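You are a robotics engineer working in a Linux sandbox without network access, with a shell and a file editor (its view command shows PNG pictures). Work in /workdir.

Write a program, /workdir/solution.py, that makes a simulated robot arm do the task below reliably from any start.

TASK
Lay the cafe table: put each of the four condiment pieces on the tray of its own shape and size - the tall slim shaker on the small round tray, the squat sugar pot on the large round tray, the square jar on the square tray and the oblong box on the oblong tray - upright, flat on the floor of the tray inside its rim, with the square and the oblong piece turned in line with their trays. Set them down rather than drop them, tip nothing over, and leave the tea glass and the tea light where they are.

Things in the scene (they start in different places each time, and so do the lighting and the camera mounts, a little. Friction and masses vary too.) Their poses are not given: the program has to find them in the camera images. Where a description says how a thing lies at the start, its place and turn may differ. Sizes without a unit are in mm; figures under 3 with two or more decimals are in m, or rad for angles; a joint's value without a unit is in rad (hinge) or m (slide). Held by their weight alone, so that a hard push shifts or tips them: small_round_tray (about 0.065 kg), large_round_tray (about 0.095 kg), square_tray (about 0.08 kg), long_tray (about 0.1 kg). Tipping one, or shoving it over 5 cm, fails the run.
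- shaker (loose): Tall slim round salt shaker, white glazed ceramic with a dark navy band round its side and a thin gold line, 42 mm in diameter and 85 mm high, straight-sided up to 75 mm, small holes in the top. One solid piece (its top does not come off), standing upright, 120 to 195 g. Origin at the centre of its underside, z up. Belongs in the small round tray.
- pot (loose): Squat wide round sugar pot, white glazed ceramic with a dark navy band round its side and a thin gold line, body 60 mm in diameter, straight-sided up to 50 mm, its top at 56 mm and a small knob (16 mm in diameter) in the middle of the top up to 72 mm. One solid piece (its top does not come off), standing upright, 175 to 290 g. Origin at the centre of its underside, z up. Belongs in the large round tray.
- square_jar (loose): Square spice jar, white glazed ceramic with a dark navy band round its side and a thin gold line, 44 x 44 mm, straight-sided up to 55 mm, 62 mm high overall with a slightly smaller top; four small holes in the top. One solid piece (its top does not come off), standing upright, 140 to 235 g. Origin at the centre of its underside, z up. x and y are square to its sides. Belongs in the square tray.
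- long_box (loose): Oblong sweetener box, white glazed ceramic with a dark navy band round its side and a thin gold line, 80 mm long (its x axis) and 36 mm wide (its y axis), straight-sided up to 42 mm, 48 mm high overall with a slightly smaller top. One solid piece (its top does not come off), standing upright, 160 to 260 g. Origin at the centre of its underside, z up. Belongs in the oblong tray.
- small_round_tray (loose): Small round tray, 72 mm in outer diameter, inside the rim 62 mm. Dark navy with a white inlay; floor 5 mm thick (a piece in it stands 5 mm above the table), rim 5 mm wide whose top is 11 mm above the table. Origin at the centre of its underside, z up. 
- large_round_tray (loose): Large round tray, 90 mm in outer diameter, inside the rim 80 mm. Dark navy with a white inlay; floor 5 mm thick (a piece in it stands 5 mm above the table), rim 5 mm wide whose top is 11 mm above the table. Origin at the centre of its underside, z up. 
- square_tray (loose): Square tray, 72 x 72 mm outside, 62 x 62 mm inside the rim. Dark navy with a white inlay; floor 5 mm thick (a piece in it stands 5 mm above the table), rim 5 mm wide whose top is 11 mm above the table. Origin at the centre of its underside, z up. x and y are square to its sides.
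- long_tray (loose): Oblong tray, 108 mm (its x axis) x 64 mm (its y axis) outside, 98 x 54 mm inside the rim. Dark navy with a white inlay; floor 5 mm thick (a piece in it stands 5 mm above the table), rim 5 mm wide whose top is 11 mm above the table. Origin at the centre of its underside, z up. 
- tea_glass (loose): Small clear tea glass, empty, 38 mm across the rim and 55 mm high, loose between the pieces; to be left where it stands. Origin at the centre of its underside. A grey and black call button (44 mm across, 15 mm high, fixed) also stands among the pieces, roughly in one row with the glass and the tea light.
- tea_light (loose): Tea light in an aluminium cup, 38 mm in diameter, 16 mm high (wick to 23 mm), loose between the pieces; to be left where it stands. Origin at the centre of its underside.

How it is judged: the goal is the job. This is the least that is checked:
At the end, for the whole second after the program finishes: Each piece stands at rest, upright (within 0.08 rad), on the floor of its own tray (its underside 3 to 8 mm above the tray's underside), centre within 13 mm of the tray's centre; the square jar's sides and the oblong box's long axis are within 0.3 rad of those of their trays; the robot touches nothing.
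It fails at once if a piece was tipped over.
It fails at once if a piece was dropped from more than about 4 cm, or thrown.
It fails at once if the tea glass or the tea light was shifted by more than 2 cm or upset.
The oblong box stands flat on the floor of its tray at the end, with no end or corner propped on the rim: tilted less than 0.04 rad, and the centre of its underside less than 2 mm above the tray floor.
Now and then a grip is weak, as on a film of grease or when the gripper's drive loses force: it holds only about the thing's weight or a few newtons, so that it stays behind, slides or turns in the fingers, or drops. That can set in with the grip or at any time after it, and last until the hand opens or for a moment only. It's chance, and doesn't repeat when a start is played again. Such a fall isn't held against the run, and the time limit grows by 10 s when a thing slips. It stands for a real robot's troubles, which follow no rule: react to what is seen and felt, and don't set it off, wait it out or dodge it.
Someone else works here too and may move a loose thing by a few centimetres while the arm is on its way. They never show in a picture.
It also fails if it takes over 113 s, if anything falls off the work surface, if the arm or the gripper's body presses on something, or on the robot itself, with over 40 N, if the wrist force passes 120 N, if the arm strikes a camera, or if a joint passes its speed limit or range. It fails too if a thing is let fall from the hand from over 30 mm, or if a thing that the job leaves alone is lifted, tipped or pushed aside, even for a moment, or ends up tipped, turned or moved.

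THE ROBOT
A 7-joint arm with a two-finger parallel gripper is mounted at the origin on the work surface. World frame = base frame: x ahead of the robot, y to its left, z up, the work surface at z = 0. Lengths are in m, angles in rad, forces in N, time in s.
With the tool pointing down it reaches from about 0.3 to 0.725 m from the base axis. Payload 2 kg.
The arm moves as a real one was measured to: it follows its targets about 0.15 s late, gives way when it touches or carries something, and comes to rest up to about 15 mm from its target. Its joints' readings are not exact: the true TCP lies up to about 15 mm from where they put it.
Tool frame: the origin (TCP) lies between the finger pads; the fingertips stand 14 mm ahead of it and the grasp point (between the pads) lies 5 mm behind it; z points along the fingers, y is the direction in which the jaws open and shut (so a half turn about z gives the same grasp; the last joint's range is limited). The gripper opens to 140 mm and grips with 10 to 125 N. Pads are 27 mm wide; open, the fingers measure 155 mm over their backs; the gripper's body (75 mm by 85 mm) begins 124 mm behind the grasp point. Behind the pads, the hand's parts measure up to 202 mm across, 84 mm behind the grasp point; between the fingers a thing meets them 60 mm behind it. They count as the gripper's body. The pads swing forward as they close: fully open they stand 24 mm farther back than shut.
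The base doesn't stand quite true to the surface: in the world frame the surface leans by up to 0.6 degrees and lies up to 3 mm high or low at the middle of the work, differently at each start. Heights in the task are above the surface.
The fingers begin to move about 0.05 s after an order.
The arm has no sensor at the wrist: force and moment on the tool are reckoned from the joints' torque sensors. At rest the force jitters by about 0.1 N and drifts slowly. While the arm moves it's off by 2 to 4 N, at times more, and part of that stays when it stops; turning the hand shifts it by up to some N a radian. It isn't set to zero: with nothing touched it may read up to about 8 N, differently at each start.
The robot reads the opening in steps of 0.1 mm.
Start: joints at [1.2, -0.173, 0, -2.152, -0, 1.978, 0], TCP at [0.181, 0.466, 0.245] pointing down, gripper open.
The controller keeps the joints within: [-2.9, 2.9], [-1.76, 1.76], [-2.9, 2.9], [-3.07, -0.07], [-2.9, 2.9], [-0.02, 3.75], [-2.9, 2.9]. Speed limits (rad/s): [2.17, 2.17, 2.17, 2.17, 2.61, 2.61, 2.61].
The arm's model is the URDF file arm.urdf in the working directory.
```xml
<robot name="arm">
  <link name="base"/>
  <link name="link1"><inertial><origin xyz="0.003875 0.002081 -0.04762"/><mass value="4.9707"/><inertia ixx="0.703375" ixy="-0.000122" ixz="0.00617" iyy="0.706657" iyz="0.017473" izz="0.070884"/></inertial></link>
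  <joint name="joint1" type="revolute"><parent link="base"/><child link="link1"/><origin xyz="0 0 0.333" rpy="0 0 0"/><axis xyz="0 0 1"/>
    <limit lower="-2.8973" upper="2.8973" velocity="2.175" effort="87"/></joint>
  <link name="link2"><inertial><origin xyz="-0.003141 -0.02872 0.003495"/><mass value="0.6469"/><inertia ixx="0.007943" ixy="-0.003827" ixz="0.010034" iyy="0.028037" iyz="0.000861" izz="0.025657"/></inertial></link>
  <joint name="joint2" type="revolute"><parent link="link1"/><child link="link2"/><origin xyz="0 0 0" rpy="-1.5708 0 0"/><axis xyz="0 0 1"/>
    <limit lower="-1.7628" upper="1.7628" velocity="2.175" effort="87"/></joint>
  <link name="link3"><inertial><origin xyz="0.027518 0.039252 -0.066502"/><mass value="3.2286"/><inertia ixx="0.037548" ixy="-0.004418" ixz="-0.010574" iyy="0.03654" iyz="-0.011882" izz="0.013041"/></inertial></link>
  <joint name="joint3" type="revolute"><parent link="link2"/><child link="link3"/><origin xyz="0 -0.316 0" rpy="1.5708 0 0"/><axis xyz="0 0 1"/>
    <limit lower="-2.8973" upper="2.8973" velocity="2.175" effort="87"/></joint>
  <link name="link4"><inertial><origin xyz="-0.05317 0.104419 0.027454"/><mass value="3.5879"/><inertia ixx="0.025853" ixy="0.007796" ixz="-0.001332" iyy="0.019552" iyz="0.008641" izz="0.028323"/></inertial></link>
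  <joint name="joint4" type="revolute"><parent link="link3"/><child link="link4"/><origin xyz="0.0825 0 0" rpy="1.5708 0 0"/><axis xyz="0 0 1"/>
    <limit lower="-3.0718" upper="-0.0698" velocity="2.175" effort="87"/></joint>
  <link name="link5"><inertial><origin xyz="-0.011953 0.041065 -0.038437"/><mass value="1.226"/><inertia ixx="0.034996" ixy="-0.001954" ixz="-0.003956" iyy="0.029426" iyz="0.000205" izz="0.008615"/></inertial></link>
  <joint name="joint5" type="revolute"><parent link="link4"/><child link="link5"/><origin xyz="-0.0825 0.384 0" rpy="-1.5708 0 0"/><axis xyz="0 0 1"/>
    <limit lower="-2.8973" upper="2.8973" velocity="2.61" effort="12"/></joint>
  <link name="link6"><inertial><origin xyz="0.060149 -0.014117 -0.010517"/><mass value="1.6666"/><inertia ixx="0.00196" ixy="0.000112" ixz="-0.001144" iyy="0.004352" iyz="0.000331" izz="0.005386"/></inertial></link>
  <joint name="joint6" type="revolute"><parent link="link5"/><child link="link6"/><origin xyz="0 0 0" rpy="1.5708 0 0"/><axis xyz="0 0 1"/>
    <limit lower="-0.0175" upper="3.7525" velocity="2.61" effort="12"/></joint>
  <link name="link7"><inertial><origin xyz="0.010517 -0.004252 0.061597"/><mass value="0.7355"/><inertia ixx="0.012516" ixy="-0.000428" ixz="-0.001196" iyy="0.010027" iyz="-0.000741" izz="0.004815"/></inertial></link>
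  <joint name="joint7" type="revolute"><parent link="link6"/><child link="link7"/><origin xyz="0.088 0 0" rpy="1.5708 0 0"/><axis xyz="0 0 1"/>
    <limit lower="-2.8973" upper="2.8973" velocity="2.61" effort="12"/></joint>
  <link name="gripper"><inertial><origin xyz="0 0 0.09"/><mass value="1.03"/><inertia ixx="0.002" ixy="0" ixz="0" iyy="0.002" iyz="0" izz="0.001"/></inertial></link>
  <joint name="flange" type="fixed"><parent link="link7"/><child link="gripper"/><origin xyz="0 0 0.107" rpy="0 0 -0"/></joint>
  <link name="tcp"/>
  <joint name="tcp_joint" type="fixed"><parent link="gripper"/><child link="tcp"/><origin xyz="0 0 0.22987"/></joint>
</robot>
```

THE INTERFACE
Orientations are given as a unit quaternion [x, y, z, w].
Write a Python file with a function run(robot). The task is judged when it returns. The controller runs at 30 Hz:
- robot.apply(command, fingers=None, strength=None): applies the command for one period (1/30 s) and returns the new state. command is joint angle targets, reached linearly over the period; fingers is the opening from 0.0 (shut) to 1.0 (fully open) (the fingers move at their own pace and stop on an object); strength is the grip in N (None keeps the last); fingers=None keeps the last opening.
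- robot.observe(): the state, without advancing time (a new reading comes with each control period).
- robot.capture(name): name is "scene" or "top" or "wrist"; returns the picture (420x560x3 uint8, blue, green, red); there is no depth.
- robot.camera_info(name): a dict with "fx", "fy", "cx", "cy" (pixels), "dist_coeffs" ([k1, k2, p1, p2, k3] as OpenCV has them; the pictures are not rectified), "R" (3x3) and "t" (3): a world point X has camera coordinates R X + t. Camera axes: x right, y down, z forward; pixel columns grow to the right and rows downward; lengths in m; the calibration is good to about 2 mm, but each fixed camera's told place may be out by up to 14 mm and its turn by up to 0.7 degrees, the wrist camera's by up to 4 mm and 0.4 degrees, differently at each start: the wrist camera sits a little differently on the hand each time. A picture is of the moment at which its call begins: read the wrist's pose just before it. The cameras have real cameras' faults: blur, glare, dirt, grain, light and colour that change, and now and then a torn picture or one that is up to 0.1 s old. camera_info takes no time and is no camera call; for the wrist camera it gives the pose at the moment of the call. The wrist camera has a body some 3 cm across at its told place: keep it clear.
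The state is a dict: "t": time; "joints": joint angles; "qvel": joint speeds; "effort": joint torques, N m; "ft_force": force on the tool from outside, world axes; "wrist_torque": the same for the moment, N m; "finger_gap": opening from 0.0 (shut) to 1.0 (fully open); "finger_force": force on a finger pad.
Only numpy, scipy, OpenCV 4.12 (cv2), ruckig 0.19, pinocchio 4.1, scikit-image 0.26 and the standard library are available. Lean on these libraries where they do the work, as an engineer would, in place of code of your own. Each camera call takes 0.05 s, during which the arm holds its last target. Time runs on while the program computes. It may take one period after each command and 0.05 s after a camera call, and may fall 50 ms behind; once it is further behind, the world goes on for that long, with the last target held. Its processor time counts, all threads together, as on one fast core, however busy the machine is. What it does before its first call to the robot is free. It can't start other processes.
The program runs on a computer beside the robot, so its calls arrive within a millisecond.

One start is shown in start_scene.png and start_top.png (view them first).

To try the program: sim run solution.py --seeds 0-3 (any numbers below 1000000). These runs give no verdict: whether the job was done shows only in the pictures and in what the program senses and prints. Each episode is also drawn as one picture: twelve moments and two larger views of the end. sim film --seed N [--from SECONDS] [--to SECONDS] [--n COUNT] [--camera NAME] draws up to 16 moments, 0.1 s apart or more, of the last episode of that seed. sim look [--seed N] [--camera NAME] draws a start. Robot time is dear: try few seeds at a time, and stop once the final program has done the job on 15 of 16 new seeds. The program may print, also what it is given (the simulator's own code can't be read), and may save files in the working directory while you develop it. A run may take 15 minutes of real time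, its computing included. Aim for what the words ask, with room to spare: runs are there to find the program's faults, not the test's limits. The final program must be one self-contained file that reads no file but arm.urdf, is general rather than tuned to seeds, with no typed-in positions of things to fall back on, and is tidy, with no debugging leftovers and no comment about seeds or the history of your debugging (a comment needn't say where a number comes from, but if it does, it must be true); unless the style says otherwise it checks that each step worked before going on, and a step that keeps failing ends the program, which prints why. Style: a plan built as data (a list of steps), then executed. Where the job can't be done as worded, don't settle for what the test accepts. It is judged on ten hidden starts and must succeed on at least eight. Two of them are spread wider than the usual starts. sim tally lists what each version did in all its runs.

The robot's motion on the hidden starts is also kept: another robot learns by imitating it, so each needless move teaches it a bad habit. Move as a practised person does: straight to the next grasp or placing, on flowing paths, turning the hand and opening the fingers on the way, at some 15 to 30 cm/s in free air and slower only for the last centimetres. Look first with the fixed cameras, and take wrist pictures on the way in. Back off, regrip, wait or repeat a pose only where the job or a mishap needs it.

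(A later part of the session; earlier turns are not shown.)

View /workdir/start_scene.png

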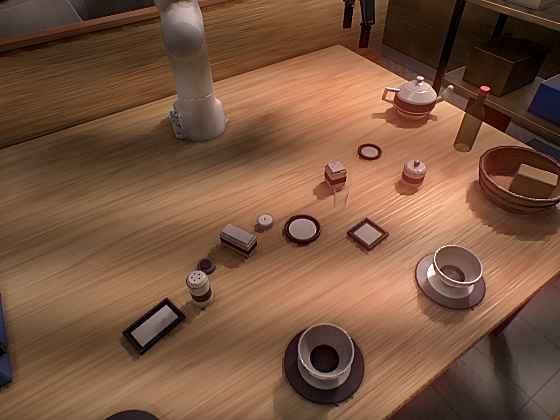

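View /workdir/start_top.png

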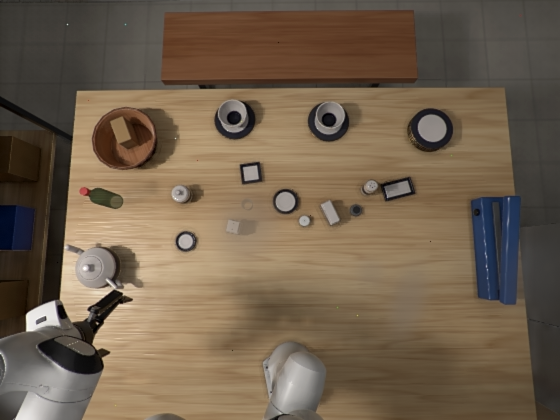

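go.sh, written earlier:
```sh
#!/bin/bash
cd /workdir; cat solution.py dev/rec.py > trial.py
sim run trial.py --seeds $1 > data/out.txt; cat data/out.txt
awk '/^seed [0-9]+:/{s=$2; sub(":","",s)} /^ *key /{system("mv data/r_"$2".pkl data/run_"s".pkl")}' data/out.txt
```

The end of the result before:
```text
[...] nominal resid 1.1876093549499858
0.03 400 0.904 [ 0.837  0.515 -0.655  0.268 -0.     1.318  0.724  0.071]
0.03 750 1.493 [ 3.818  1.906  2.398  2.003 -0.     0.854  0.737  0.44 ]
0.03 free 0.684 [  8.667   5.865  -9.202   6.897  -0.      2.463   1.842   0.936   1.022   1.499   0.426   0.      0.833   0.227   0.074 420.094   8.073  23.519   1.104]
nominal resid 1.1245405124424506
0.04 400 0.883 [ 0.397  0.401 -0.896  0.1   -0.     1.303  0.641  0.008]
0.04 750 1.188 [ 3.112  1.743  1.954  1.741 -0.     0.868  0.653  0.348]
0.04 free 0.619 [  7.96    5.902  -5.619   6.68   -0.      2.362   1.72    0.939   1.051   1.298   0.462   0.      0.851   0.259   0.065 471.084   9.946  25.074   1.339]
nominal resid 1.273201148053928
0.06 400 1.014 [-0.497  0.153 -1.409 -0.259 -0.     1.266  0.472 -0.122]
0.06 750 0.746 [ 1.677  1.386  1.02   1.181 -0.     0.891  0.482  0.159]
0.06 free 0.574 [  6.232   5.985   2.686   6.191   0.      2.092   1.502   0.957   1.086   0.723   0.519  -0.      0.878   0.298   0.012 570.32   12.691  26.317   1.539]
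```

```bash
cd /workdir; cat > dev/armsim.py <<'E'
import sys; sys.path.insert(0,'/workdir/dev'); from kin import *
G=M.getFrameId('gripper')
KQ=np.array([40,30,50,25,35,25,10.]);DQ=np.array([4,6,5,5,3,2,1.])
class Plant:
    def __init__(s,q,x):
        s.q=q.copy();s.v=np.zeros(7);s.x=x;s.cf=q.copy();s.f=np.zeros(7); s.load=np.zeros(3);s.bias=np.zeros(7)
    def step(s,c,h):
        x=s.x; delay,lp,kx,kr,dx,dr,arm,ds,ks=x[:9]; Fc=x[9:16]
        s.cf+=(c-s.cf)*min(1,h/(abs(lp)+h))
        J=pin.computeFrameJacobian(M,D,s.q,G,pin.LOCAL_WORLD_ALIGNED)
        Jl=J[:3].T@J[:3];Ja=J[3:].T@J[3:]
        K=np.diag(KQ*ks)+kx*Jl+kr*Ja; Dm=np.diag(DQ*ds)+dx*Jl+dr*Ja
        Mm=pin.crba(M,D,s.q)+abs(arm)*np.eye(7)
        Af=np.diag(Fc/np.maximum(abs(s.v),.002))
        s.v=np.linalg.solve(Mm+h*(Dm+Af),Mm@s.v+h*(K@(s.cf-s.q)+J[:3].T@s.load+s.bias)); s.q=s.q+h*s.v
if __name__=='__main__':
    from ident2 import load
    from scipy.optimize import least_squares
    from multiprocessing import Pool
    L=load(); h=.005
    def res(x):
        r=[]
        for (t,q,v,tc,cc,ff),T in zip(L,(14,9.5)):
            ts=np.arange(t[0],T,h); C=np.stack([np.interp(ts-x[0],tc,cc[:,j]) for j in range(7)],1)
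            P=Plant(q[0],x);Q=[]
            for c,f in zip(C,np.interp(ts,t,ff)): P.load[2]=-2.*(f>5); P.step(c,h);Q.append(P.q)
            Q=np.array(Q);m=t<T
            r.append((np.stack([np.interp(t[m],ts+h,Q[:,j]) for j in range(7)],1)-q[m]).ravel())
        return np.concatenate(r)*1000
    x0=np.r_[.05,.015,650,14,30,2,.1,1,1, 1.5,1.2,1,1,.5,.9,.35]
    def jac(x):
        with Pool(4) as p: R=p.map(res,[x]+[x+np.eye(16)[i]*x0[i]*.02 for i in range(16)])
        return np.array([(R[i+1]-R[0])/(x0[i]*.02) for i in range(16)]).T
    o=least_squares(res,x0,jac,x_scale=x0,max_nfev=15); print(repr(o.x.round(3)),o.fun.reshape(-1,7).std(0),res(x0).std()); np.save('data/plant.npy',o.x)
E
OMP_NUM_THREADS=1 python3 dev/armsim.py
```

```text
array([  0.052,   0.016, 698.866,  20.168,  32.798,   2.443,  -0.001,   0.974,   0.808,   1.111,   1.028,   0.776,   0.795,   6.412,   0.771,   0.441]) [1.581 3.921 1.496 4.311 0.334 2.899 1.633] 4.757960642359124
```

```bash
cd /workdir; cat > dev/tune.py <<'E'
import sys; sys.path.insert(0,'/workdir'); sys.path.insert(0,'/workdir/dev')
from armsim import Plant,KQ,G
import kin, solution as S, numpy as np, pinocchio as pin
from multiprocessing import Pool
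np.set_printoptions(precision=2,suppress=True,linewidth=190)
X=np.load('data/plant.npy');X[13]=.6
class Fake:
    def __init__(s,x):
        s.P=Plant(np.array([1.2,-.173,0,-2.152,0,1.978,0]),x); s.t=0; s.tc=[-1,0]; s.cc=[s.P.q.copy()]*2; s.x=x
    def observe(s): return dict(t=s.t,joints=s.P.q.copy(),finger_gap=.5)
    def adv(s,c,T):
        s.tc.append(s.t+T); s.cc.append(c); n=round(T*180)
        tc=np.array(s.tc[-8:]);cc=np.array(s.cc[-8:])
        for i in range(n):
            s.t+=T/n; k=min(np.searchsorted(tc,s.t-s.x[0]),len(tc)-1); u=(s.t-s.x[0]-tc[k-1])/(tc[k]-tc[k-1]); s.P.step(cc[k-1]*(1-u)+cc[k]*u,T/n)
    def apply(s,c,**k): s.adv(c,1/30); return s.observe()
class A2(S.Arm):
    def tick(self,before_picture=False):
        p=self.p
        until=self.robot.observe()["t"]+S.PERIOD+before_picture*S.CAPTURE_TIME/2
        dt,self.clock=np.clip(until-self.clock,S.PERIOD/4,2*S.PERIOD),until
        self.reference=np.concatenate([g.advance(dt) for g in (self.level,self.lift,self.turn,self.tilt)])
        joints=self.inverse(S.tool_pose(*self.reference),self.joints)
        self.hist.append((until,joints))
        T=np.array([h[0] for h in self.hist[-12:]]);Q=np.array([h[1] for h in self.hist[-12:]])
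        st=self.robot.observe()
        exp=np.array([np.interp(st['t']-p['lag'],T,Q[:,j]) for j in range(7)])
        err=exp-st['joints']
        J=pin.computeFrameJacobian(kin.M,kin.D,joints,G,pin.LOCAL_WORLD_ALIGNED)
        K=np.diag(KQ*.8)+J.T@np.diag([700]*3+[20]*3)@J
        v=(joints-self.joints)/dt
        self.play=np.clip(self.play+(joints-self.joints)/p['pw'],-1,1)
        ff=np.linalg.solve(K,p['fs']*np.array([1.1,1,.0,.8,.0,.77,.44])*self.play)
        calm=1/(1+(np.linalg.norm((J@v)[:3])/p['v0'])**2)
        err=np.linalg.pinv(J)@J@err
        self.integral=self.integral+dt*(p['ki']*calm*err-p['leak']*(1-calm)*self.integral)
        self.joints=joints
        self.state=self.robot.apply(joints+p['lead']*v+ff+self.integral+p['kp']*err)
pts=[(.48,.26,-.3),(.45,.13,-.8),(.62,.2,-.7),(.49,-.13,-.7),(.36,-.3,.5),(.68,.0,0)]
def trial(p,fs,verbose=False):
    x=X.copy();x[9:]*=fs; r=Fake(x); a=A2(r);a.p=p;a.hist=[(-1,a.joints)]; E=[];tl=0;rip=[];pv=[]
    def run(cond):
        nonlocal tl
        while not cond():
            pic=r.t-tl>.24; a.tick(pic)
            if pic: tl=r.t; r.adv(r.cc[-1],.05); a.state=r.observe()
            if verbose: print(round(r.t,2),a.reference[:3]*1000,(a.pose.translation-a.reference[:3])*1000)
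    for i,(x_,y_,w) in enumerate(pts):
        g=np.array([x_,y_]); a.lift.aim(.12,.22); run(lambda:a.reference[2]>.08)
        a.level.aim(g,.24);a.turn.aim(w,1.2); run(lambda:np.linalg.norm(a.reference[:2]-g)<.04)
        a.lift.aim(.08,.14); run(lambda:np.linalg.norm(a.reference[:2]-g)<.002)
        t0=r.t; run(lambda:np.linalg.norm(a.pose.translation[:2]-g)<.004 or r.t-t0>1.5); ts=r.t-t0
        a.lift.aim(.035,.1); worst=0;t0=r.t
        def c():
            nonlocal worst
            worst=max(worst,np.linalg.norm(a.pose.translation[:2]-g)); return r.t-t0>1.1
        run(c); e=a.pose.translation-np.r_[g,.035]
        E.append([ts,worst*1000,np.linalg.norm(e[:2])*1000,abs(e[2])*1000,np.degrees(np.linalg.norm(pin.log3(a.pose.rotation@S.tool_pose(0,0,0,w,0).rotation.T)))])
        r.P.load[2]=-2.5*(i%2==0)
    return np.array(E)
def ev(p):
    E=np.vstack([trial(p,f) for f in (.7,1,1.4)]); return E.mean(0),E.max(0)
if __name__=='__main__':
    base=dict(lag=.16,pw=.004,fs=.8,v0=.05,ki=1.5,leak=1.,lead=0.,kp=0.)
    V=[dict(fs=0,ki=0),dict(ki=0),dict(ki=0,fs=1),dict(fs=0),{},dict(fs=1),dict(ki=.8),dict(ki=2.5),dict(kp=.2),dict(kp=-.2),dict(pw=.002),dict(pw=.01),dict(lead=.04,lag=.12),dict(lead=.07,lag=.09),dict(v0=.15),dict(lag=.13),dict(lag=.19),dict(v0=.15,ki=2.5),dict(v0=1,leak=0),dict(v0=.15,lead=.04,lag=.11)]
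    with Pool(4) as P:
        for v,r in zip(V,P.map(ev,[{**base,**v} for v in V])): print(v,*r)
E
OMP_NUM_THREADS=1 python3 dev/tune.py
```

```text
multiprocessing.pool.RemoteTraceback: 
"""
Traceback (most recent call last):
  File "/workdir/dev/tune.py", line 62, in ev
    E=np.vstack([trial(p,f) for f in (.7,1,1.4)]); return E.mean(0),E.max(0)
                 ~~~~~^^^^^
  File "/workdir/dev/tune.py", line 57, in trial
    run(c); e=a.pose.translation-np.r_[g,.035]
    ~~~^^^
  File "/workdir/dev/tune.py", line 45, in run
    pic=r.t-tl>.24; a.tick(pic)
                    ~~~~~~^^^^^
  File "/workdir/dev/tune.py", line 22, in tick
    self.reference=np.concatenate([g.advance(dt) for g in (self.level,self.lift,self.turn,self.tilt)])
                                   ~~~~~~~~~^^^^
  File "/workdir/solution.py", line 430, in advance
    self.planner.calculate(now, self.path)
    ~~~~~~~~~~~~~~~~~~~~~~^^^^^^^^^^^^^^^^
ruckig.RuckigError: 
[ruckig] error in step 2 in dof: 1 for t sync: 0.000000 input: 
inp.synchronization = Synchronization.Phase
inp.current_position = [0.3600000000000001, -0.2999999999999996]
inp.current_velocity = [1.231219987074539e-15, 2.309350627394124e-14]
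inp.current_acceleration = [-1.120631365481017e-12, -4.678202270014253e-13]
inp.target_position = [0.36, -0.3]
inp.target_velocity = [0, 0]
inp.target_acceleration = [0, 0]
inp.max_velocity = [0.24, 0.24]
inp.max_acceleration = [0.8, 0.8]
inp.max_jerk = [6.4, 6.4]
inp.max_position = [inf, inf]
inp.min_position = [-inf, -inf]

"""

The above exception was the direct cause of the following exception:

Traceback (most recent call last):
  File "/workdir/dev/tune.py", line 67, in <module>
    for v,r in zip(V,P.map(ev,[{**base,**v} for v in V])): print(v,*r)
                     ~~~~~^^^^^^^^^^^^^^^^^^^^^^^^^^^^^^
ruckig.RuckigError: 
[ruckig] error in step 2 in dof: 1 for t sync: 0.000000 input: 
inp.synchronization = Synchronization.Phase
inp.current_position = [0.3600000000000001, -0.2999999999999996]
inp.current_velocity = [1.231219987074539e-15, 2.309350627394124e-14]
inp.current_acceleration = [-1.120631365481017e-12, -4.678202270014253e-13]
inp.target_position = [0.36, -0.3]
inp.target_velocity = [0, 0]
inp.target_acceleration = [0, 0]
inp.max_velocity = [0.24, 0.24]
inp.max_acceleration = [0.8, 0.8]
inp.max_jerk = [6.4, 6.4]
inp.max_position = [inf, inf]
inp.min_position = [-inf, -inf]
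```

```bash
cd /workdir; python3 - <<'E'
s=open('solution.py').read()
a=s.index('class Glide'); b=s.index('class Arm')
s=s[:a]+'''class Glide:
    """A jerk-limited motion of some coordinates, whose goal may change at any time."""

    def __init__(self, position, acceleration):
        self.count = len(position)
        self.planner, self.input = ruckig.Ruckig(self.count), ruckig.InputParameter(self.count)
        self.input.current_position = list(position)
        self.input.max_acceleration, self.input.max_jerk = [acceleration] * self.count, [7 * acceleration] * self.count
        self.input.synchronization = ruckig.Synchronization.Phase
        self.order = self.path = self.elapsed = None
        self.aim(position, 1.0)

    def aim(self, goal, speed):
        order = np.round(np.r_[goal, speed], 5).tolist()
        if order == self.order:
            return
        self.input.target_position, self.input.max_velocity = order[:-1], order[-1:] * self.count
        path = ruckig.Trajectory(self.count)
        try:
            self.planner.calculate(self.input, path)
        except ruckig.RuckigError:    # a numerical corner case: the old path serves until the next order
            return
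        self.order, self.path, self.elapsed = order, path, 0.0

    def advance(self, dt):
        self.elapsed += dt
        now = self.input
        now.current_position, now.current_velocity, now.current_acceleration = np.round(self.path.at_time(self.elapsed), 9).tolist()
        return now.current_position


'''+s[b:]
open('solution.py','w').write(s)
E
OMP_NUM_THREADS=1 python3 dev/tune.py
```

```text
{'fs': 0, 'ki': 0} [0.33 8.5  4.57 1.86 1.18] [ 1.52 11.5   7.    4.14  1.82]
{'ki': 0} [0.24 5.7  2.05 4.19 0.46] [1.35 8.41 4.41 6.51 1.17]
{'ki': 0, 'fs': 1} [0.2  5.07 1.97 4.83 0.46] [0.72 7.93 4.   7.24 1.11]
{'fs': 0} [0.21 7.18 1.43 0.84 0.47] [ 0.63 11.3   2.7   2.1   0.97]
{} [0.18 5.04 1.5  2.32 0.4 ] [0.6  7.75 2.72 4.41 0.83]
{'fs': 1} [0.17 4.87 1.73 2.83 0.45] [0.57 7.27 2.82 4.83 0.75]
{'ki': 0.8} [0.2  5.2  1.36 2.98 0.39] [0.63 7.89 2.55 5.11 0.94]
{'ki': 2.5} [0.18 5.14 2.15 1.76 0.48] [0.57 7.92 4.8  3.35 1.02]
{'kp': 0.2} [0.16 4.83 1.57 2.09 0.35] [0.53 7.42 2.81 3.91 0.59]
{'kp': -0.2} [0.19 5.83 1.64 2.52 0.45] [0.63 8.59 2.83 4.88 0.93]
{'pw': 0.002} [0.2  5.05 1.57 2.23 0.42] [0.6  7.72 2.82 4.04 0.81]
{'pw': 0.01} [0.18 5.12 1.42 2.39 0.35] [0.68 7.8  2.95 4.43 0.67]
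{'lead': 0.04, 'lag': 0.12} [0.11 5.37 1.48 2.63 0.32] [0.53 8.43 3.06 4.81 0.7 ]
{'lead': 0.07, 'lag': 0.09} [0.2  5.08 2.4  2.14 0.48] [0.45 9.5  4.6  5.25 0.99]
{'v0': 0.15} [0.13 5.64 2.03 1.68 0.51] [0.47 9.54 3.53 2.54 0.84]
{'lag': 0.13} [0.2  5.13 1.69 3.16 0.42] [0.6  8.   2.84 4.95 0.79]
{'lag': 0.19} [0.18 4.96 1.43 1.38 0.4 ] [0.6  7.63 2.64 3.45 0.87]
{'v0': 0.15, 'ki': 2.5} [0.15 5.92 2.88 1.51 0.49] [0.53 9.71 5.35 2.92 1.04]
{'v0': 1, 'leak': 0} [0.53 6.11 2.38 1.36 0.44] [ 1.52 10.06  4.56  2.87  1.28]
{'v0': 0.15, 'lead': 0.04, 'lag': 0.11} [0.08 5.7  2.26 2.47 0.53] [0.53 8.7  3.79 3.74 0.97]
```

```bash
cd /workdir; python3 - <<'E'
s=open('dev/tune.py').read()
s=s.replace("ff=np.linalg.solve(K,p['fs']*np.array([1.1,1,.0,.8,.0,.77,.44])*self.play)","""acc=(v-getattr(self,'vp',v))/((dt+getattr(self,'dp',dt))/2); self.vp=v; self.dp=dt
        Dm=np.diag([4,6,5,5,3,2,1.])+J.T@np.diag([33]*3+[2.4]*3)@J
        ff=np.linalg.solve(K,p['fs']*np.array([1.1,1,.0,.8,.0,.77,.44])*self.play+p['mi']*pin.crba(kin.M,kin.D,joints)@acc+p['di']*Dm@v)""")
a=s.index("    base=");b=s.index("    with Pool")
s=s[:a]+"""    base=dict(lag=.09,pw=.006,fs=.8,v0=.06,ki=1.5,leak=1.,lead=0.,kp=0.,mi=1,di=1)
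    V=[{},dict(ki=0),dict(lag=.07),dict(lag=.11),dict(mi=.7),dict(mi=.5),dict(mi=0),dict(lead=-.04,lag=.13),dict(lead=-.08,lag=.17),dict(lead=-.08,lag=.17,mi=.5),dict(lead=-.04,lag=.13,mi=.7),dict(fs=.5),dict(fs=1),dict(kp=.2),dict(ki=2.5),dict(mi=.7,di=.7,lag=.12),dict(mi=.5,di=.5,lag=.14),dict(mi=.5,di=0,lag=.19),dict(v0=.15),dict(pw=.015)]
"""+s[b:]
open('dev/tune.py','w').write(s)
E
OMP_NUM_THREADS=1 python3 dev/tune.py
```

```text
{} [0.02 3.23 0.72 1.57 0.31] [0.25 4.53 1.42 3.   0.61]
{'ki': 0} [0.05 3.26 1.31 2.79 0.43] [0.37 4.62 2.55 5.38 0.74]
{'lag': 0.07} [0.02 3.18 0.76 1.96 0.33] [0.25 4.61 1.44 3.51 0.65]
{'lag': 0.11} [0.03 3.14 0.76 1.26 0.3 ] [0.25 4.48 1.44 2.46 0.57]
{'mi': 0.7} [0.   3.47 0.87 2.29 0.32] [0.08 5.55 1.38 3.87 0.55]
{'mi': 0.5} [0.   4.25 1.   2.81 0.34] [0.   5.88 1.74 4.4  0.58]
{'mi': 0} [0.08 6.17 1.56 3.2  0.43] [0.42 9.24 4.38 5.61 0.81]
{'lead': -0.04, 'lag': 0.13} [0.16 3.22 0.75 0.89 0.24] [0.35 3.97 1.46 1.64 0.43]
{'lead': -0.08, 'lag': 0.17} [0.24 3.18 0.86 0.76 0.2 ] [0.7  4.02 1.8  2.05 0.4 ]
{'lead': -0.08, 'lag': 0.17, 'mi': 0.5} [0.13 3.22 0.63 1.24 0.23] [0.22 5.72 1.12 2.73 0.44]
{'lead': -0.04, 'lag': 0.13, 'mi': 0.7} [0.1  3.14 0.64 1.21 0.24] [0.18 5.2  1.08 2.68 0.42]
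{'fs': 0.5} [0.05 3.85 0.68 1.06 0.31] [0.38 5.96 1.37 2.44 0.66]
{'fs': 1} [0.01 3.12 1.01 1.86 0.42] [0.08 4.84 1.94 3.39 0.81]
{'kp': 0.2} [0.03 3.4  0.7  1.33 0.26] [0.25 4.86 1.41 2.73 0.51]
{'ki': 2.5} [0.02 3.19 0.68 1.01 0.28] [0.03 4.99 1.45 2.16 0.55]
{'mi': 0.7, 'di': 0.7, 'lag': 0.12} [0.04 3.77 0.61 1.17 0.26] [0.07 5.77 1.1  2.74 0.45]
{'mi': 0.5, 'di': 0.5, 'lag': 0.14} [0.08 4.14 0.62 1.31 0.24] [0.12 6.63 1.32 2.92 0.41]
{'mi': 0.5, 'di': 0, 'lag': 0.19} [0.24 4.21 1.07 0.7  0.34] [0.63 7.88 2.48 1.41 0.78]
{'v0': 0.15} [0.02 3.46 0.97 0.62 0.26] [0.03 5.36 1.6  1.23 0.65]
{'pw': 0.015} [0.03 3.65 0.72 1.54 0.34] [0.28 5.07 1.51 2.89 0.63]
```

```bash
cd /workdir; python3 - <<'E'
s=open('solution.py').read()
def rep(a,b):
    global s
    assert s.count(a)==1,(a,s.count(a)); s=s.replace(a,b)
a=s.index('class Arm'); b=s.index('    def forward')
s=s[:a]+'''class Arm:
    """Steers the tool along a smooth reference (x, y, z, yaw, pitch). The arm's controller
    acts as springs and dampers, at the joints and at the flange: the targets are set ahead by
    most of what inertia, damping and friction hold back, and an integrator removes the rest."""
    JOINT_STIFFNESS, FLANGE_STIFFNESS = np.diag([32, 24, 40, 20, 28, 20, 8]), np.diag([700] * 3 + [20] * 3)
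    JOINT_DAMPING, FLANGE_DAMPING = np.diag([4, 6, 5, 5, 3, 2, 1]), np.diag([33] * 3 + [2.4] * 3)
    FRICTION = np.array([1.1, 1.0, 0.0, 0.8, 0.0, 0.8, 0.45])
    FEEDFORWARD, LAG, INTEGRAL_GAIN = 0.72, 0.13, 2.0

    def __init__(self, robot):
        self.model = pin.buildModelFromUrdf(os.path.join(os.path.dirname(os.path.abspath(__file__)), "arm.urdf"))
        self.data = self.model.createData()
        self.tcp, self.flange = self.model.getFrameId("tcp"), self.model.getFrameId("gripper")
        self.robot, self.state = robot, robot.observe()
        self.joints = np.array(self.state["joints"])
        self.joint_speeds, self.rub, self.integral = np.zeros((3, 7))
        self.history = deque([np.r_[self.time, self.joints]], maxlen=12)
        self.reference = np.r_[self.pose.translation, yaw_of(self.pose), 0.0]
        x, y, z, yaw, pitch = self.reference
        self.level, self.lift, self.turn, self.tilt = Glide([x, y], 0.7), Glide([z], 0.8), Glide([yaw], 4.0), Glide([pitch], 2.0)
        self.opening = self.wanted_opening = self.gap
        self.finger_speed = 0.1

    def jacobian(self, joints, frame):
        return pin.computeFrameJacobian(self.model, self.data, joints, frame, pin.LOCAL_WORLD_ALIGNED)

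'''+s[b:]
rep("pin.computeFrameJacobian(self.model, self.data, joints, self.tcp, pin.LOCAL_WORLD_ALIGNED), np","self.jacobian(joints, self.tcp), np")
a=s.index('        until = self.robot'); b=s.index('        self.opening += ')
s=s[:a]+'''        now = self.robot.observe()
        until = now["t"] + PERIOD + before_picture * CAPTURE_TIME / 2
        dt = np.clip(until - self.history[-1][0], PERIOD / 4, 2 * PERIOD)
        self.reference = np.concatenate([glide.advance(dt) for glide in (self.level, self.lift, self.turn, self.tilt)])
        joints = self.inverse(tool_pose(*self.reference), self.joints)
        speeds, J = (joints - self.joints) / dt, self.jacobian(joints, self.flange)
        self.rub = np.clip(self.rub + (joints - self.joints) / 0.006, -1, 1)
        torque = (pin.crba(self.model, self.data, joints) @ (speeds - self.joint_speeds) / max(dt, PERIOD)
                  + (self.JOINT_DAMPING + J.T @ self.FLANGE_DAMPING @ J) @ speeds + self.FRICTION * self.rub)
        ahead = self.FEEDFORWARD * np.linalg.solve(self.JOINT_STIFFNESS + J.T @ self.FLANGE_STIFFNESS @ J, torque)
        self.joints, self.joint_speeds = joints, speeds
        self.history.append(np.r_[until, joints])
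        times, *tracks = np.transpose(self.history)
        error = [np.interp(now["t"] - self.LAG, times, track) for track in tracks] - np.array(now["joints"])
        calm = 1 / (1 + (norm(J[:3] @ speeds) / 0.08) ** 2)
        self.integral += dt * (calm * self.INTEGRAL_GAIN * np.linalg.pinv(J) @ J @ error - (1 - calm) * self.integral)
        self.integral = np.clip(self.integral, -0.06, 0.06)
        command = joints + ahead + self.integral
'''+s[b:]
rep("linkage = [(face, tip - PAD_LENGTH), (face + KNUCKLE, tip - PAD_LENGTH), (0.0, -0.15), (0.065, -0.13)]","linkage = [(face + 3 * MM, tip - PAD_LENGTH), (face + KNUCKLE, tip - PAD_LENGTH), (0.01, -0.14), (0.065, -0.13)]")
rep("""for y, z in outline for x in (-half, half)])
            for side in (-1, 1) for outline, half in ((pad, PAD_WIDTH / 2), (linkage, 18 * MM))]""","""for y, z in outline for x in (-PAD_WIDTH / 2, PAD_WIDTH / 2)])
            for side in (-1, 1) for outline in (pad, linkage)]""")
rep("""        view = view.without([transform(hand, body) for body in finger_bodies(self.arm.gap)])
        if self.held:
            self.watch_held(view, hand)
            view = view.without([SHAPES[self.held].body(hand * self.in_hand)], 3)
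""","""        if self.held:
            self.watch_held(view, hand)
            view = view.without([SHAPES[self.held].body(hand * self.in_hand)], 3)
        view = view.without([transform(hand, body) for body in finger_bodies(self.arm.gap)])
""")
rep("if above < 2.5 * MM or arm.time","if above < 2 * MM and norm(goal[:2] - arm.pose.translation[:2]) < 3 * MM or arm.time")
open('solution.py','w').write(s)
E
time dev/go.sh 0;python3 dev/an.py 0 held,grasp,closed,contact,pics 2 30;  python3 dev/an.py 0 traj 1 8
```

View /workdir/pics/c.png

```text
seed 0: ran (11.54 s, 0.79 s of it while the program computed)
  peaks (forces smoothed over 0.04 s; joint_speed as a share of its limit): {'wrist_N': 7.89, 'joint_speed': 0.49}
  printed:
      0.0 s  pick long_box
      3.9 s  place long_box
      6.5 s  pick shaker
      9.4 s  place shaker
    the shaker slipped out of the fingers
    key 10634
seed 0 drawn, picture: /workdir/pics/film_21_0.png
1 run
 3.46 grasp long_box [-2.  -1.   1.3] [  8.  -11.4   7.9]
 3.89 closed 0.0342 44.9189
 3.92 held  long_box          s0.00 f0.70 v1.00 [ 0.4 -1.2 31.2] d [ 0.3 -1.3  0.1] [-0.  -0.2  0.1] tilt 0.2
 4.21 held  long_box          s0.00 f0.73 v1.00 [ 0.5 -1.3 31.4] d [ 0.1 -0.   0.2] [-0.  -0.  -0.1] tilt 0.2
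 4.49 held  long_box          s0.00 f0.71 v1.00 [ 0.6 -1.4 31.6] d [ 0.2 -0.2  0.2] [-0.  -0.   0.1] tilt 0.2
 4.78 held  long_box          s0.00 f0.60 v1.00 [ 0.6 -2.5 28.4] d [-0.1 -1.  -3.2] [-0.   4.   0.2] tilt -3.8
 5.06 held  long_box          s0.00 f0.59 v1.00 [ 0.9 -1.4 30.6] d [0.3 1.1 2.3] [-0.  -2.7 -0.8] tilt -1.1
 5.34 held  long_box          s0.00 f0.65 v1.00 [ 1.3 -1.4 30.7] d [ 0.3 -0.   0.1] [-0.1  0.7 -0.2] tilt -1.8
 5.62 held  long_box          s0.00 f0.63 v1.00 [ 1.  -1.1 30.7] d [-0.2  0.3  0. ] [-0.1 -0.6 -0. ] tilt -1.2
 6.34 contact long_box [ 1.   0.1 -1.8] [  6.  -12.4   8.5]
 8.97 grasp shaker [-2.   0.2  1.6] [  5.8 -13.3  11.6]
 9.41 closed 0.0401 44.8322
 9.44 held  shaker            s0.00 f0.90 v1.00 [ 0.1 -0.6 50.3] d [-0.3 -0.9  5.7] [ 0.  -0.6  0. ] tilt 0.5
 9.72 held  shaker            s0.00 f0.89 v1.00 [-0.5 -0.5 51.4] d [-0.6  0.1  1.1] [ 0.1 -0.2  0. ] tilt 0.7
10.01 held  shaker            s0.00 f0.31 v1.00 [ 0.6 -0.9 45.1] d [ 1.1 -0.3 -6.3] [-0.   3.2  0. ] tilt -2.5
 1.12 [181.4 465.8 244.6] err [-0.2  0.2  0.3] rot [-0.   0.   0.1] yaw 1.20 F [ 1.5  0.7 -1.5] gap 140.0 ff 0.0
 1.19 [183.1 464.7 242.7] err [-1.9  1.3  2.2] rot [-0.   0.   0.6] yaw 1.19 F [ 1.7  1.1 -1.5] gap 131.8 ff 0.0
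 1.26 [187.5 461.7 237.6] err [-6.   3.2  6.1] rot [-0.1  0.1  1.9] yaw 1.16 F [0.8 1.1 0.3] gap 124.8 ff 0.0
 1.32 [195.1 456.5 229.7] err [-10.7   5.5   9.9] rot [-0.3  0.1  3.4] yaw 1.12 F [-1.3  2.3  0.6] gap 118.1 ff 0.0
 1.39 [205.8 449.2 220.5] err [-14.9   7.9  11.7] rot [-0.3  0.2  4.9] yaw 1.06 F [-0.3  3.8 -3. ] gap 111.4 ff 0.0
 1.46 [219.1 440.1 211.3] err [-18.4  10.   11.5] rot [-0.4  0.2  6.2] yaw 0.98 F [ 0.9  1.7 -1.8] gap 104.8 ff 0.0
 1.52 [233.8 430.1 203.3] err [-20.4  11.2   9.8] rot [-0.4  0.2  7. ] yaw 0.90 F [ 0.4  1.6 -1.2] gap 98.1 ff 0.0
 1.59 [248.6 420.  198.3] err [-20.6  11.4   6.1] rot [-0.3  0.2  7.3] yaw 0.82 F [ 1.5  2.5 -2.9] gap 91.4 ff 0.0
 1.66 [263.5 409.8 196.4] err [-20.3  11.2   1.7] rot [-0.3  0.2  7.4] yaw 0.73 F [ 2.1  2.6 -5.1] gap 84.8 ff 0.0
 1.73 [284.  395.9 196.1] err [-25.7  15.1  -1. ] rot [-0.3  0.2  9.2] yaw 0.62 F [ 2.2  1.3 -4.1] gap 78.1 ff 0.0
 1.84 [304.4 382.  194.6] err [-19.6  11.4   0. ] rot [-0.2  0.2  7.2] yaw 0.50 F [ 3.9 -0.3 -2.7] gap 68.4 ff 0.0
 1.91 [319.3 371.8 190.4] err [-20.8  11.7   3.9] rot [-0.2  0.2  7.6] yaw 0.42 F [ 3.1 -0.2 -2. ] gap 62.1 ff 0.0
 1.98 [334.2 361.7 183.2] err [-21.6  12.3   8.8] rot [-0.1  0.1  7.6] yaw 0.33 F [ 3.9  0.8 -0.4] gap 62.0 ff 0.0
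 2.09 [360.2 343.9 167.2] err [-21.   12.7  12.5] rot [-0.1  0.1  7.3] yaw 0.18 F [ 3.3  0.3 -2. ] gap 62.0 ff 0.0
 2.16 [375.1 333.8 157.9] err [-20.9  12.3  11.7] rot [-0.2  0.2  7.6] yaw 0.10 F [ 4.7 -0.9 -2.6] gap 62.0 ff 0.0
 2.23 [389.9 323.7 148.5] err [-21.4  12.9  10.9] rot [-0.2  0.2  7.7] yaw 0.02 F [ 3.  -1.9 -2.1] gap 62.0 ff 0.0
 2.29 [410.4 309.7 135.7] err [-27.4  16.8  13.5] rot [-0.2  0.2  9. ] yaw -0.09 F [ 3.8 -1.2 -2.1] gap 62.0 ff 0.0
 2.41 [430.7 295.8 122.9] err [-21.4  12.2   9.7] rot [-0.1  0.2  5.4] yaw -0.17 F [ 5.3 -4.2 -3.1] gap 62.0 ff 0.0
 2.48 [444.3 286.6 113.5] err [-20.6  11.8  10.8] rot [-0.1  0.2  4. ] yaw -0.21 F [ 4.6 -3.7 -2.4] gap 62.0 ff 0.0
 2.54 [455.4 279.  104.2] err [-17.4  10.4  11.8] rot [-0.1  0.2  2.5] yaw -0.23 F [ 4.7 -3.3 -1.5] gap 62.0 ff 0.0
 2.66 [467.5 270.7  88.8] err [-9.5  5.  10.9] rot [-0.1  0.2  0.4] yaw -0.24 F [ 5.3 -4.2 -1.7] gap 62.0 ff 0.0
 2.73 [471.  267.5  82.8] err [-5.7  2.6  7.2] rot [-0.2  0.3 -0.1] yaw -0.24 F [ 5.3 -5.3 -3. ] gap 62.0 ff 0.0
 2.79 [473.8 263.9  80.2] err [-4.4  3.   2. ] rot [-0.2  0.4 -0.2] yaw -0.24 F [ 5.1 -3.7 -2.8] gap 62.0 ff 0.0
 2.86 [477.5 258.8  80.1] err [-5.8  5.7 -2.1] rot [-0.2  0.4 -0.1] yaw -0.24 F [ 4.  -3.8 -3.2] gap 62.0 ff 0.0
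 2.98 [479.4 256.7  80.2] err [-2.9  2.8 -1.7] rot [-0.1  0.2 -0.3] yaw -0.23 F [ 5.5 -2.9 -2.5] gap 62.0 ff 0.0
 3.04 [479.  256.9  77.9] err [0.4 0.9 1.9] rot [-0.1  0.1 -0.4] yaw -0.23 F [ 6.7 -3.6 -2. ] gap 62.0 ff 0.0
 3.11 [478.4 257.3  72.2] err [1.2 0.2 7.3] rot [-0.1  0.1 -0.2] yaw -0.23 F [ 6.8 -3.3 -2.4] gap 62.0 ff 0.0
 3.23 [478.1 257.3  57.3] err [-0.1  0.4 14.4] rot [-0.1  0.2 -0.1] yaw -0.23 F [ 5.6 -4.1  1.3] gap 62.0 ff 0.0
 3.29 [477.5 257.2  48.8] err [-0.4 -0.1 14. ] rot [-0.1  0.2 -0.2] yaw -0.23 F [ 4.7 -3.7 -0.6] gap 62.0 ff 0.0
 3.36 [477.2 257.2  42.3] err [-1.2 -0.6 10.8] rot [-0.1  0.3 -0.2] yaw -0.23 F [ 3.7 -5.  -1.9] gap 62.0 ff 0.0
 3.42 [477.2 257.2  39.1] err [-1.9 -1.   5.4] rot [-0.1  0.3 -0.2] yaw -0.23 F [ 3.9 -4.6 -3.4] gap 62.0 ff 0.0
 3.49 [477.2 257.2  38.7] err [-1.9 -0.9  0.5] rot [-0.1  0.3 -0.2] yaw -0.23 F [ 2.9 -2.9 -2.4] gap 62.0 ff 0.0
 3.56 [477.2 257.2  39.6] err [-1.4 -0.7 -1.8] rot [-0.1  0.2 -0.2] yaw -0.23 F [ 3.6 -2.7 -2.4] gap 57.3 ff 0.0
 3.62 [477.2 257.2  40.1] err [-0.9 -0.4 -1.9] rot [-0.1  0.2 -0.2] yaw -0.23 F [ 3.8 -3.5 -2.3] gap 51.3 ff 0.0
 3.69 [477.2 257.2  40.1] err [-0.7 -0.3 -1.6] rot [-0.1  0.1 -0.2] yaw -0.23 F [ 3.7 -3.2 -2.2] gap 45.3 ff 0.0
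 3.76 [477.2 257.2  40.1] err [-0.7 -0.3 -1.6] rot [-0.1  0.1 -0.2] yaw -0.23 F [ 3.7 -3.3 -2.5] gap 39.3 ff 0.0
 3.83 [477.2 257.2  40.1] err [-0.3 -0.  -1.3] rot [-0.   0.1 -0.1] yaw -0.23 F [ 1.3 -5.2 -2.7] gap 34.3 ff 40.6
 3.89 [477.2 257.2  40.1] err [-0.1  0.1 -1.1] rot [-0.   0.  -0.1] yaw -0.23 F [ 3.2 -4.3 -5.1] gap 34.2 ff 44.9
 4.01 [477.2 257.2  40.2] err [-0.1  0.1 -1.3] rot [-0.   0.1 -0.1] yaw -0.23 F [ 3.5 -3.7 -4.6] gap 34.2 ff 44.9
 4.08 [477.2 257.2  41.9] err [-0.1  0.  -2.9] rot [-0.   0.1 -0.1] yaw -0.23 F [ 3.4 -3.5 -4.7] gap 34.2 ff 44.9
 4.14 [477.2 257.2  46.5] err [-0.   0.1 -7.4] rot [-0.   0.  -0.1] yaw -0.23 F [ 3.5 -3.5 -5.2] gap 34.2 ff 44.9
 4.21 [477.1 256.6  56.6] err [  0.8   1.1 -15.8] rot [ 0.1 -0.1  0.1] yaw -0.23 F [ 4.5 -3.1 -7.1] gap 34.2 ff 44.9
 4.33 [475.6 252.2  67.6] err [  3.2   5.9 -15.4] rot [ 0.1 -0.2  1.6] yaw -0.26 F [ 3.9 -3.5 -6.9] gap 34.2 ff 44.9
 4.39 [473.  245.5  73.7] err [  5.6  11.7 -12.7] rot [ 0.1 -0.3  3.3] yaw -0.30 F [ 4.6 -2.  -6.3] gap 34.2 ff 44.9
 4.46 [470.3 235.6  76.6] err [ 6.7 16.9 -7.6] rot [ 0.1 -0.2  4.8] yaw -0.35 F [ 6.5 -2.5 -3.3] gap 34.2 ff 44.9
 4.58 [465.5 211.2  77.4] err [ 7.  23.  -1.5] rot [ 0.  -0.1  5.9] yaw -0.47 F [ 5.1 -2.  -4.5] gap 34.2 ff 45.0
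 4.64 [462.7 195.1  78. ] err [ 5.7 23.8 -2.3] rot [-0.1  0.2  6.2] yaw -0.53 F [ 4.2 -4.  -5. ] gap 34.2 ff 45.0
 4.71 [459.8 179.2  79. ] err [ 4.6 23.2 -4.3] rot [-0.2  0.5  6. ] yaw -0.60 F [ 5.5 -4.  -3.7] gap 34.2 ff 45.0
 4.78 [455.9 160.1  79.2] err [ 5.2 25.  -4.8] rot [-0.2  0.7  5.9] yaw -0.66 F [ 4.6 -6.2 -4.8] gap 34.2 ff 45.0
 4.89 [452.  146.2  78.5] err [ 4. 12. -4.] rot [-0.3  0.8  2.3] yaw -0.69 F [ 4.4 -6.6 -5.4] gap 34.2 ff 45.0
 4.96 [449.1 138.8  76. ] err [ 3.9  8.7 -1.6] rot [-0.3  0.8  0.9] yaw -0.69 F [ 3.5 -6.8 -5.3] gap 34.2 ff 45.0
 5.03 [446.4 134.5  72. ] err [3.6 5.7 1. ] rot [-0.2  0.8 -0.1] yaw -0.69 F [ 4.  -7.  -3.4] gap 34.2 ff 45.0
 5.14 [444.6 132.9  65.2] err [0.  0.9 1.5] rot [-0.2  0.7 -0.1] yaw -0.68 F [ 4.6 -7.5 -5.5] gap 34.2 ff 45.0
 5.21 [444.5 133.9  63.8] err [-2.1 -1.  -0.6] rot [-0.2  0.6  0.6] yaw -0.69 F [ 2.2 -7.4 -3.8] gap 34.2 ff 45.0
 5.28 [444.4 134.7  64.1] err [-2.3 -1.5 -2.2] rot [-0.1  0.4  1.1] yaw -0.70 F [ 3.4 -7.2 -4.3] gap 34.2 ff 45.0
 5.34 [444.4 134.8  64.3] err [-1.5 -0.8 -2.2] rot [-0.1  0.3  0.8] yaw -0.71 F [ 4.  -5.7 -4.6] gap 34.2 ff 45.0
 5.46 [444.3 135.1  62.1] err [-1.3 -0.9  0.1] rot [-0.1  0.3  0.4] yaw -0.71 F [ 3.9 -6.5 -4. ] gap 34.2 ff 45.0
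 5.53 [444.3 135.1  60.3] err [-0.9 -0.9  1.9] rot [-0.1  0.2  0.5] yaw -0.71 F [ 4.  -7.1 -4. ] gap 34.2 ff 45.0
 5.59 [444.3 135.1  58.4] err [-0.2 -0.6  3.3] rot [-0.   0.1  0.2] yaw -0.71 F [ 3.5 -6.8 -4.2] gap 34.2 ff 45.0
 5.71 [444.4 135.2  55.1] err [ 0.2 -0.5  4.6] rot [ 0.  -0.   0.1] yaw -0.71 F [ 4.5 -7.3 -4.3] gap 34.2 ff 45.0
 5.78 [444.5 135.3  53.3] err [ 0.  -0.6  4.7] rot [ 0.  -0.  -0.1] yaw -0.71 F [ 3.9 -6.4 -4.1] gap 34.2 ff 45.0
 5.84 [444.5 135.3  51.4] err [-0.  -0.5  4.5] rot [ 0.  -0.  -0.1] yaw -0.71 F [ 4.7 -5.7 -4.2] gap 34.2 ff 45.0
 5.91 [444.5 135.3  49.5] err [-0.1 -0.4  4.1] rot [-0.   0.  -0.1] yaw -0.71 F [ 4.6 -6.5 -3.9] gap 34.2 ff 45.0
 5.97 [444.5 135.3  47.7] err [-0.1 -0.4  3.8] rot [-0.   0.  -0.1] yaw -0.71 F [ 4.7 -6.8 -3.7] gap 34.2 ff 45.0
 6.04 [444.5 135.3  45.8] err [-0.1 -0.4  3.5] rot [-0.   0.  -0.1] yaw -0.71 F [ 4.1 -5.9 -4.2] gap 34.2 ff 45.0
 6.11 [444.5 135.3  43.9] err [-0.  -0.4  3.3] rot [-0.   0.  -0.1] yaw -0.71 F [ 4.2 -5.1 -5.1] gap 34.2 ff 45.0
 6.17 [444.5 135.3  42.1] err [ 0.1 -0.3  3.3] rot [-0.   0.  -0.1] yaw -0.71 F [ 4.8 -5.4 -4.5] gap 34.2 ff 45.0
 6.24 [444.5 135.3  40.2] err [ 0.1 -0.3  3.3] rot [-0.   0.  -0.1] yaw -0.71 F [ 4.8 -6.5 -5.2] gap 34.2 ff 45.0
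 6.31 [444.5 135.3  38.3] err [ 0.6 -0.1  4.2] rot [ 0.  -0.  -0.1] yaw -0.71 F [ 5.5 -5.8 -1.1] gap 34.2 ff 45.2
 6.38 [444.5 135.3  36.5] err [1.1 0.1 6. ] rot [ 0.  -0.1 -0.1] yaw -0.71 F [ 4.1 -6.3  0.9] gap 34.2 ff 45.5
 6.44 [444.5 135.3  35.5] err [1.1 0.1 6.5] rot [ 0.  -0.1 -0.1] yaw -0.71 F [ 4.7 -5.5 -1.7] gap 38.4 ff 0.0
 6.51 [444.5 135.3  36.7] err [1.1 0.2 3.9] rot [ 0.1 -0.2 -0.1] yaw -0.71 F [ 4.2 -5.8 -1.7] gap 43.7 ff 0.0
 6.58 [444.5 135.3  40.7] err [ 0.8  0.1 -0.8] rot [ 0.1 -0.2 -0.1] yaw -0.71 F [ 3.8 -6.  -2.2] gap 49.1 ff 0.0
 6.69 [444.5 135.3  48.6] err [ 1.2  0.3 -8. ] rot [ 0.1 -0.2 -0.1] yaw -0.71 F [ 4.2 -5.4 -2.5] gap 55.8 ff 0.0
 6.76 [444.5 135.3  58.4] err [  2.    0.5 -15.5] rot [ 0.1 -0.4 -0.1] yaw -0.71 F [ 2.9 -5.4 -5. ] gap 56.1 ff 0.0
 6.83 [444.5 135.3  71.2] err [  2.9   0.8 -21.4] rot [ 0.1 -0.4 -0.1] yaw -0.71 F [ 3.7 -5.9 -5.6] gap 56.1 ff 0.0
 6.94 [444.5 135.3  96.6] err [  5.4   1.5 -23.3] rot [ 0.1 -0.4 -0.1] yaw -0.71 F [ 3.8 -6.8 -3.5] gap 56.1 ff 0.0
 7.01 [444.6 135.3 111.3] err [  6.3   1.8 -21.6] rot [ 0.1 -0.4 -0.1] yaw -0.71 F [ 4.6 -6.9 -4.1] gap 56.1 ff 0.0
 7.08 [445.3 135.6 125.7] err [  5.1   1.3 -20.4] rot [ 0.1 -0.4 -0.1] yaw -0.71 F [ 4.4 -5.6 -2. ] gap 61.3 ff 0.0
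 7.14 [450.2 137.6 142.1] err [ -0.2  -0.9 -22. ] rot [ 0.1 -0.3 -0.1] yaw -0.71 F [ 3.4 -5.4 -2.1] gap 67.3 ff 0.0
 7.26 [460.8 142.5 152.3] err [-6.9 -4.4 -9. ] rot [ 0.1 -0.4 -0.1] yaw -0.71 F [ 4.6 -6.3 -1.7] gap 68.0 ff 0.0
 7.33 [472.3 147.9 155.5] err [-12.9  -7.3  -3.5] rot [ 0.1 -0.5  0. ] yaw -0.71 F [ 1.8 -9.2 -2. ] gap 68.0 ff 0.0
 7.39 [486.6 153.4 156.1] err [-18.1  -7.7   0.9] rot [ 0.2 -0.7  0.1] yaw -0.71 F [ 2.9 -7.3 -1.2] gap 68.0 ff 0.0
 7.51 [515.3 163.  156. ] err [-22.3  -5.7   3.2] rot [ 0.3 -0.9  0.2] yaw -0.71 F [ 3.6 -4.7 -1.4] gap 68.0 ff 0.0
 7.58 [531.9 168.2 156.5] err [-22.7  -5.    1.8] rot [ 0.3 -0.9  0.2] yaw -0.71 F [ 3.3 -5.9 -3. ] gap 68.0 ff 0.0
 7.64 [548.5 173.4 156.5] err [-23.1  -5.    0.8] rot [ 0.3 -0.8  0.2] yaw -0.71 F [ 4.3 -6.1 -2.8] gap 68.0 ff 0.0
 7.71 [571.2 180.6 154.7] err [-28.8  -6.7   2.2] rot [ 0.3 -0.7  0.2] yaw -0.71 F [ 3.9 -5.9 -3.2] gap 68.0 ff 0.0
 7.83 [591.2 187.3 149.4] err [-18.7  -3.8   6.3] rot [ 0.3 -0.7  0.2] yaw -0.71 F [ 4.9 -6.6 -0.6] gap 68.0 ff 0.0
 7.89 [602.3 192.1 143.5] err [-15.6  -4.    8.6] rot [ 0.2 -0.6  0.2] yaw -0.71 F [ 5.  -5.9 -1.2] gap 68.0 ff 0.0
 7.96 [610.3 196.8 136.8] err [-11.7  -4.7   9.6] rot [ 0.2 -0.4  0.2] yaw -0.71 F [ 3.4 -7.2 -1. ] gap 68.0 ff 0.0

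real	1m51.520s
user	0m0.104s
sys	0m0.085s
```

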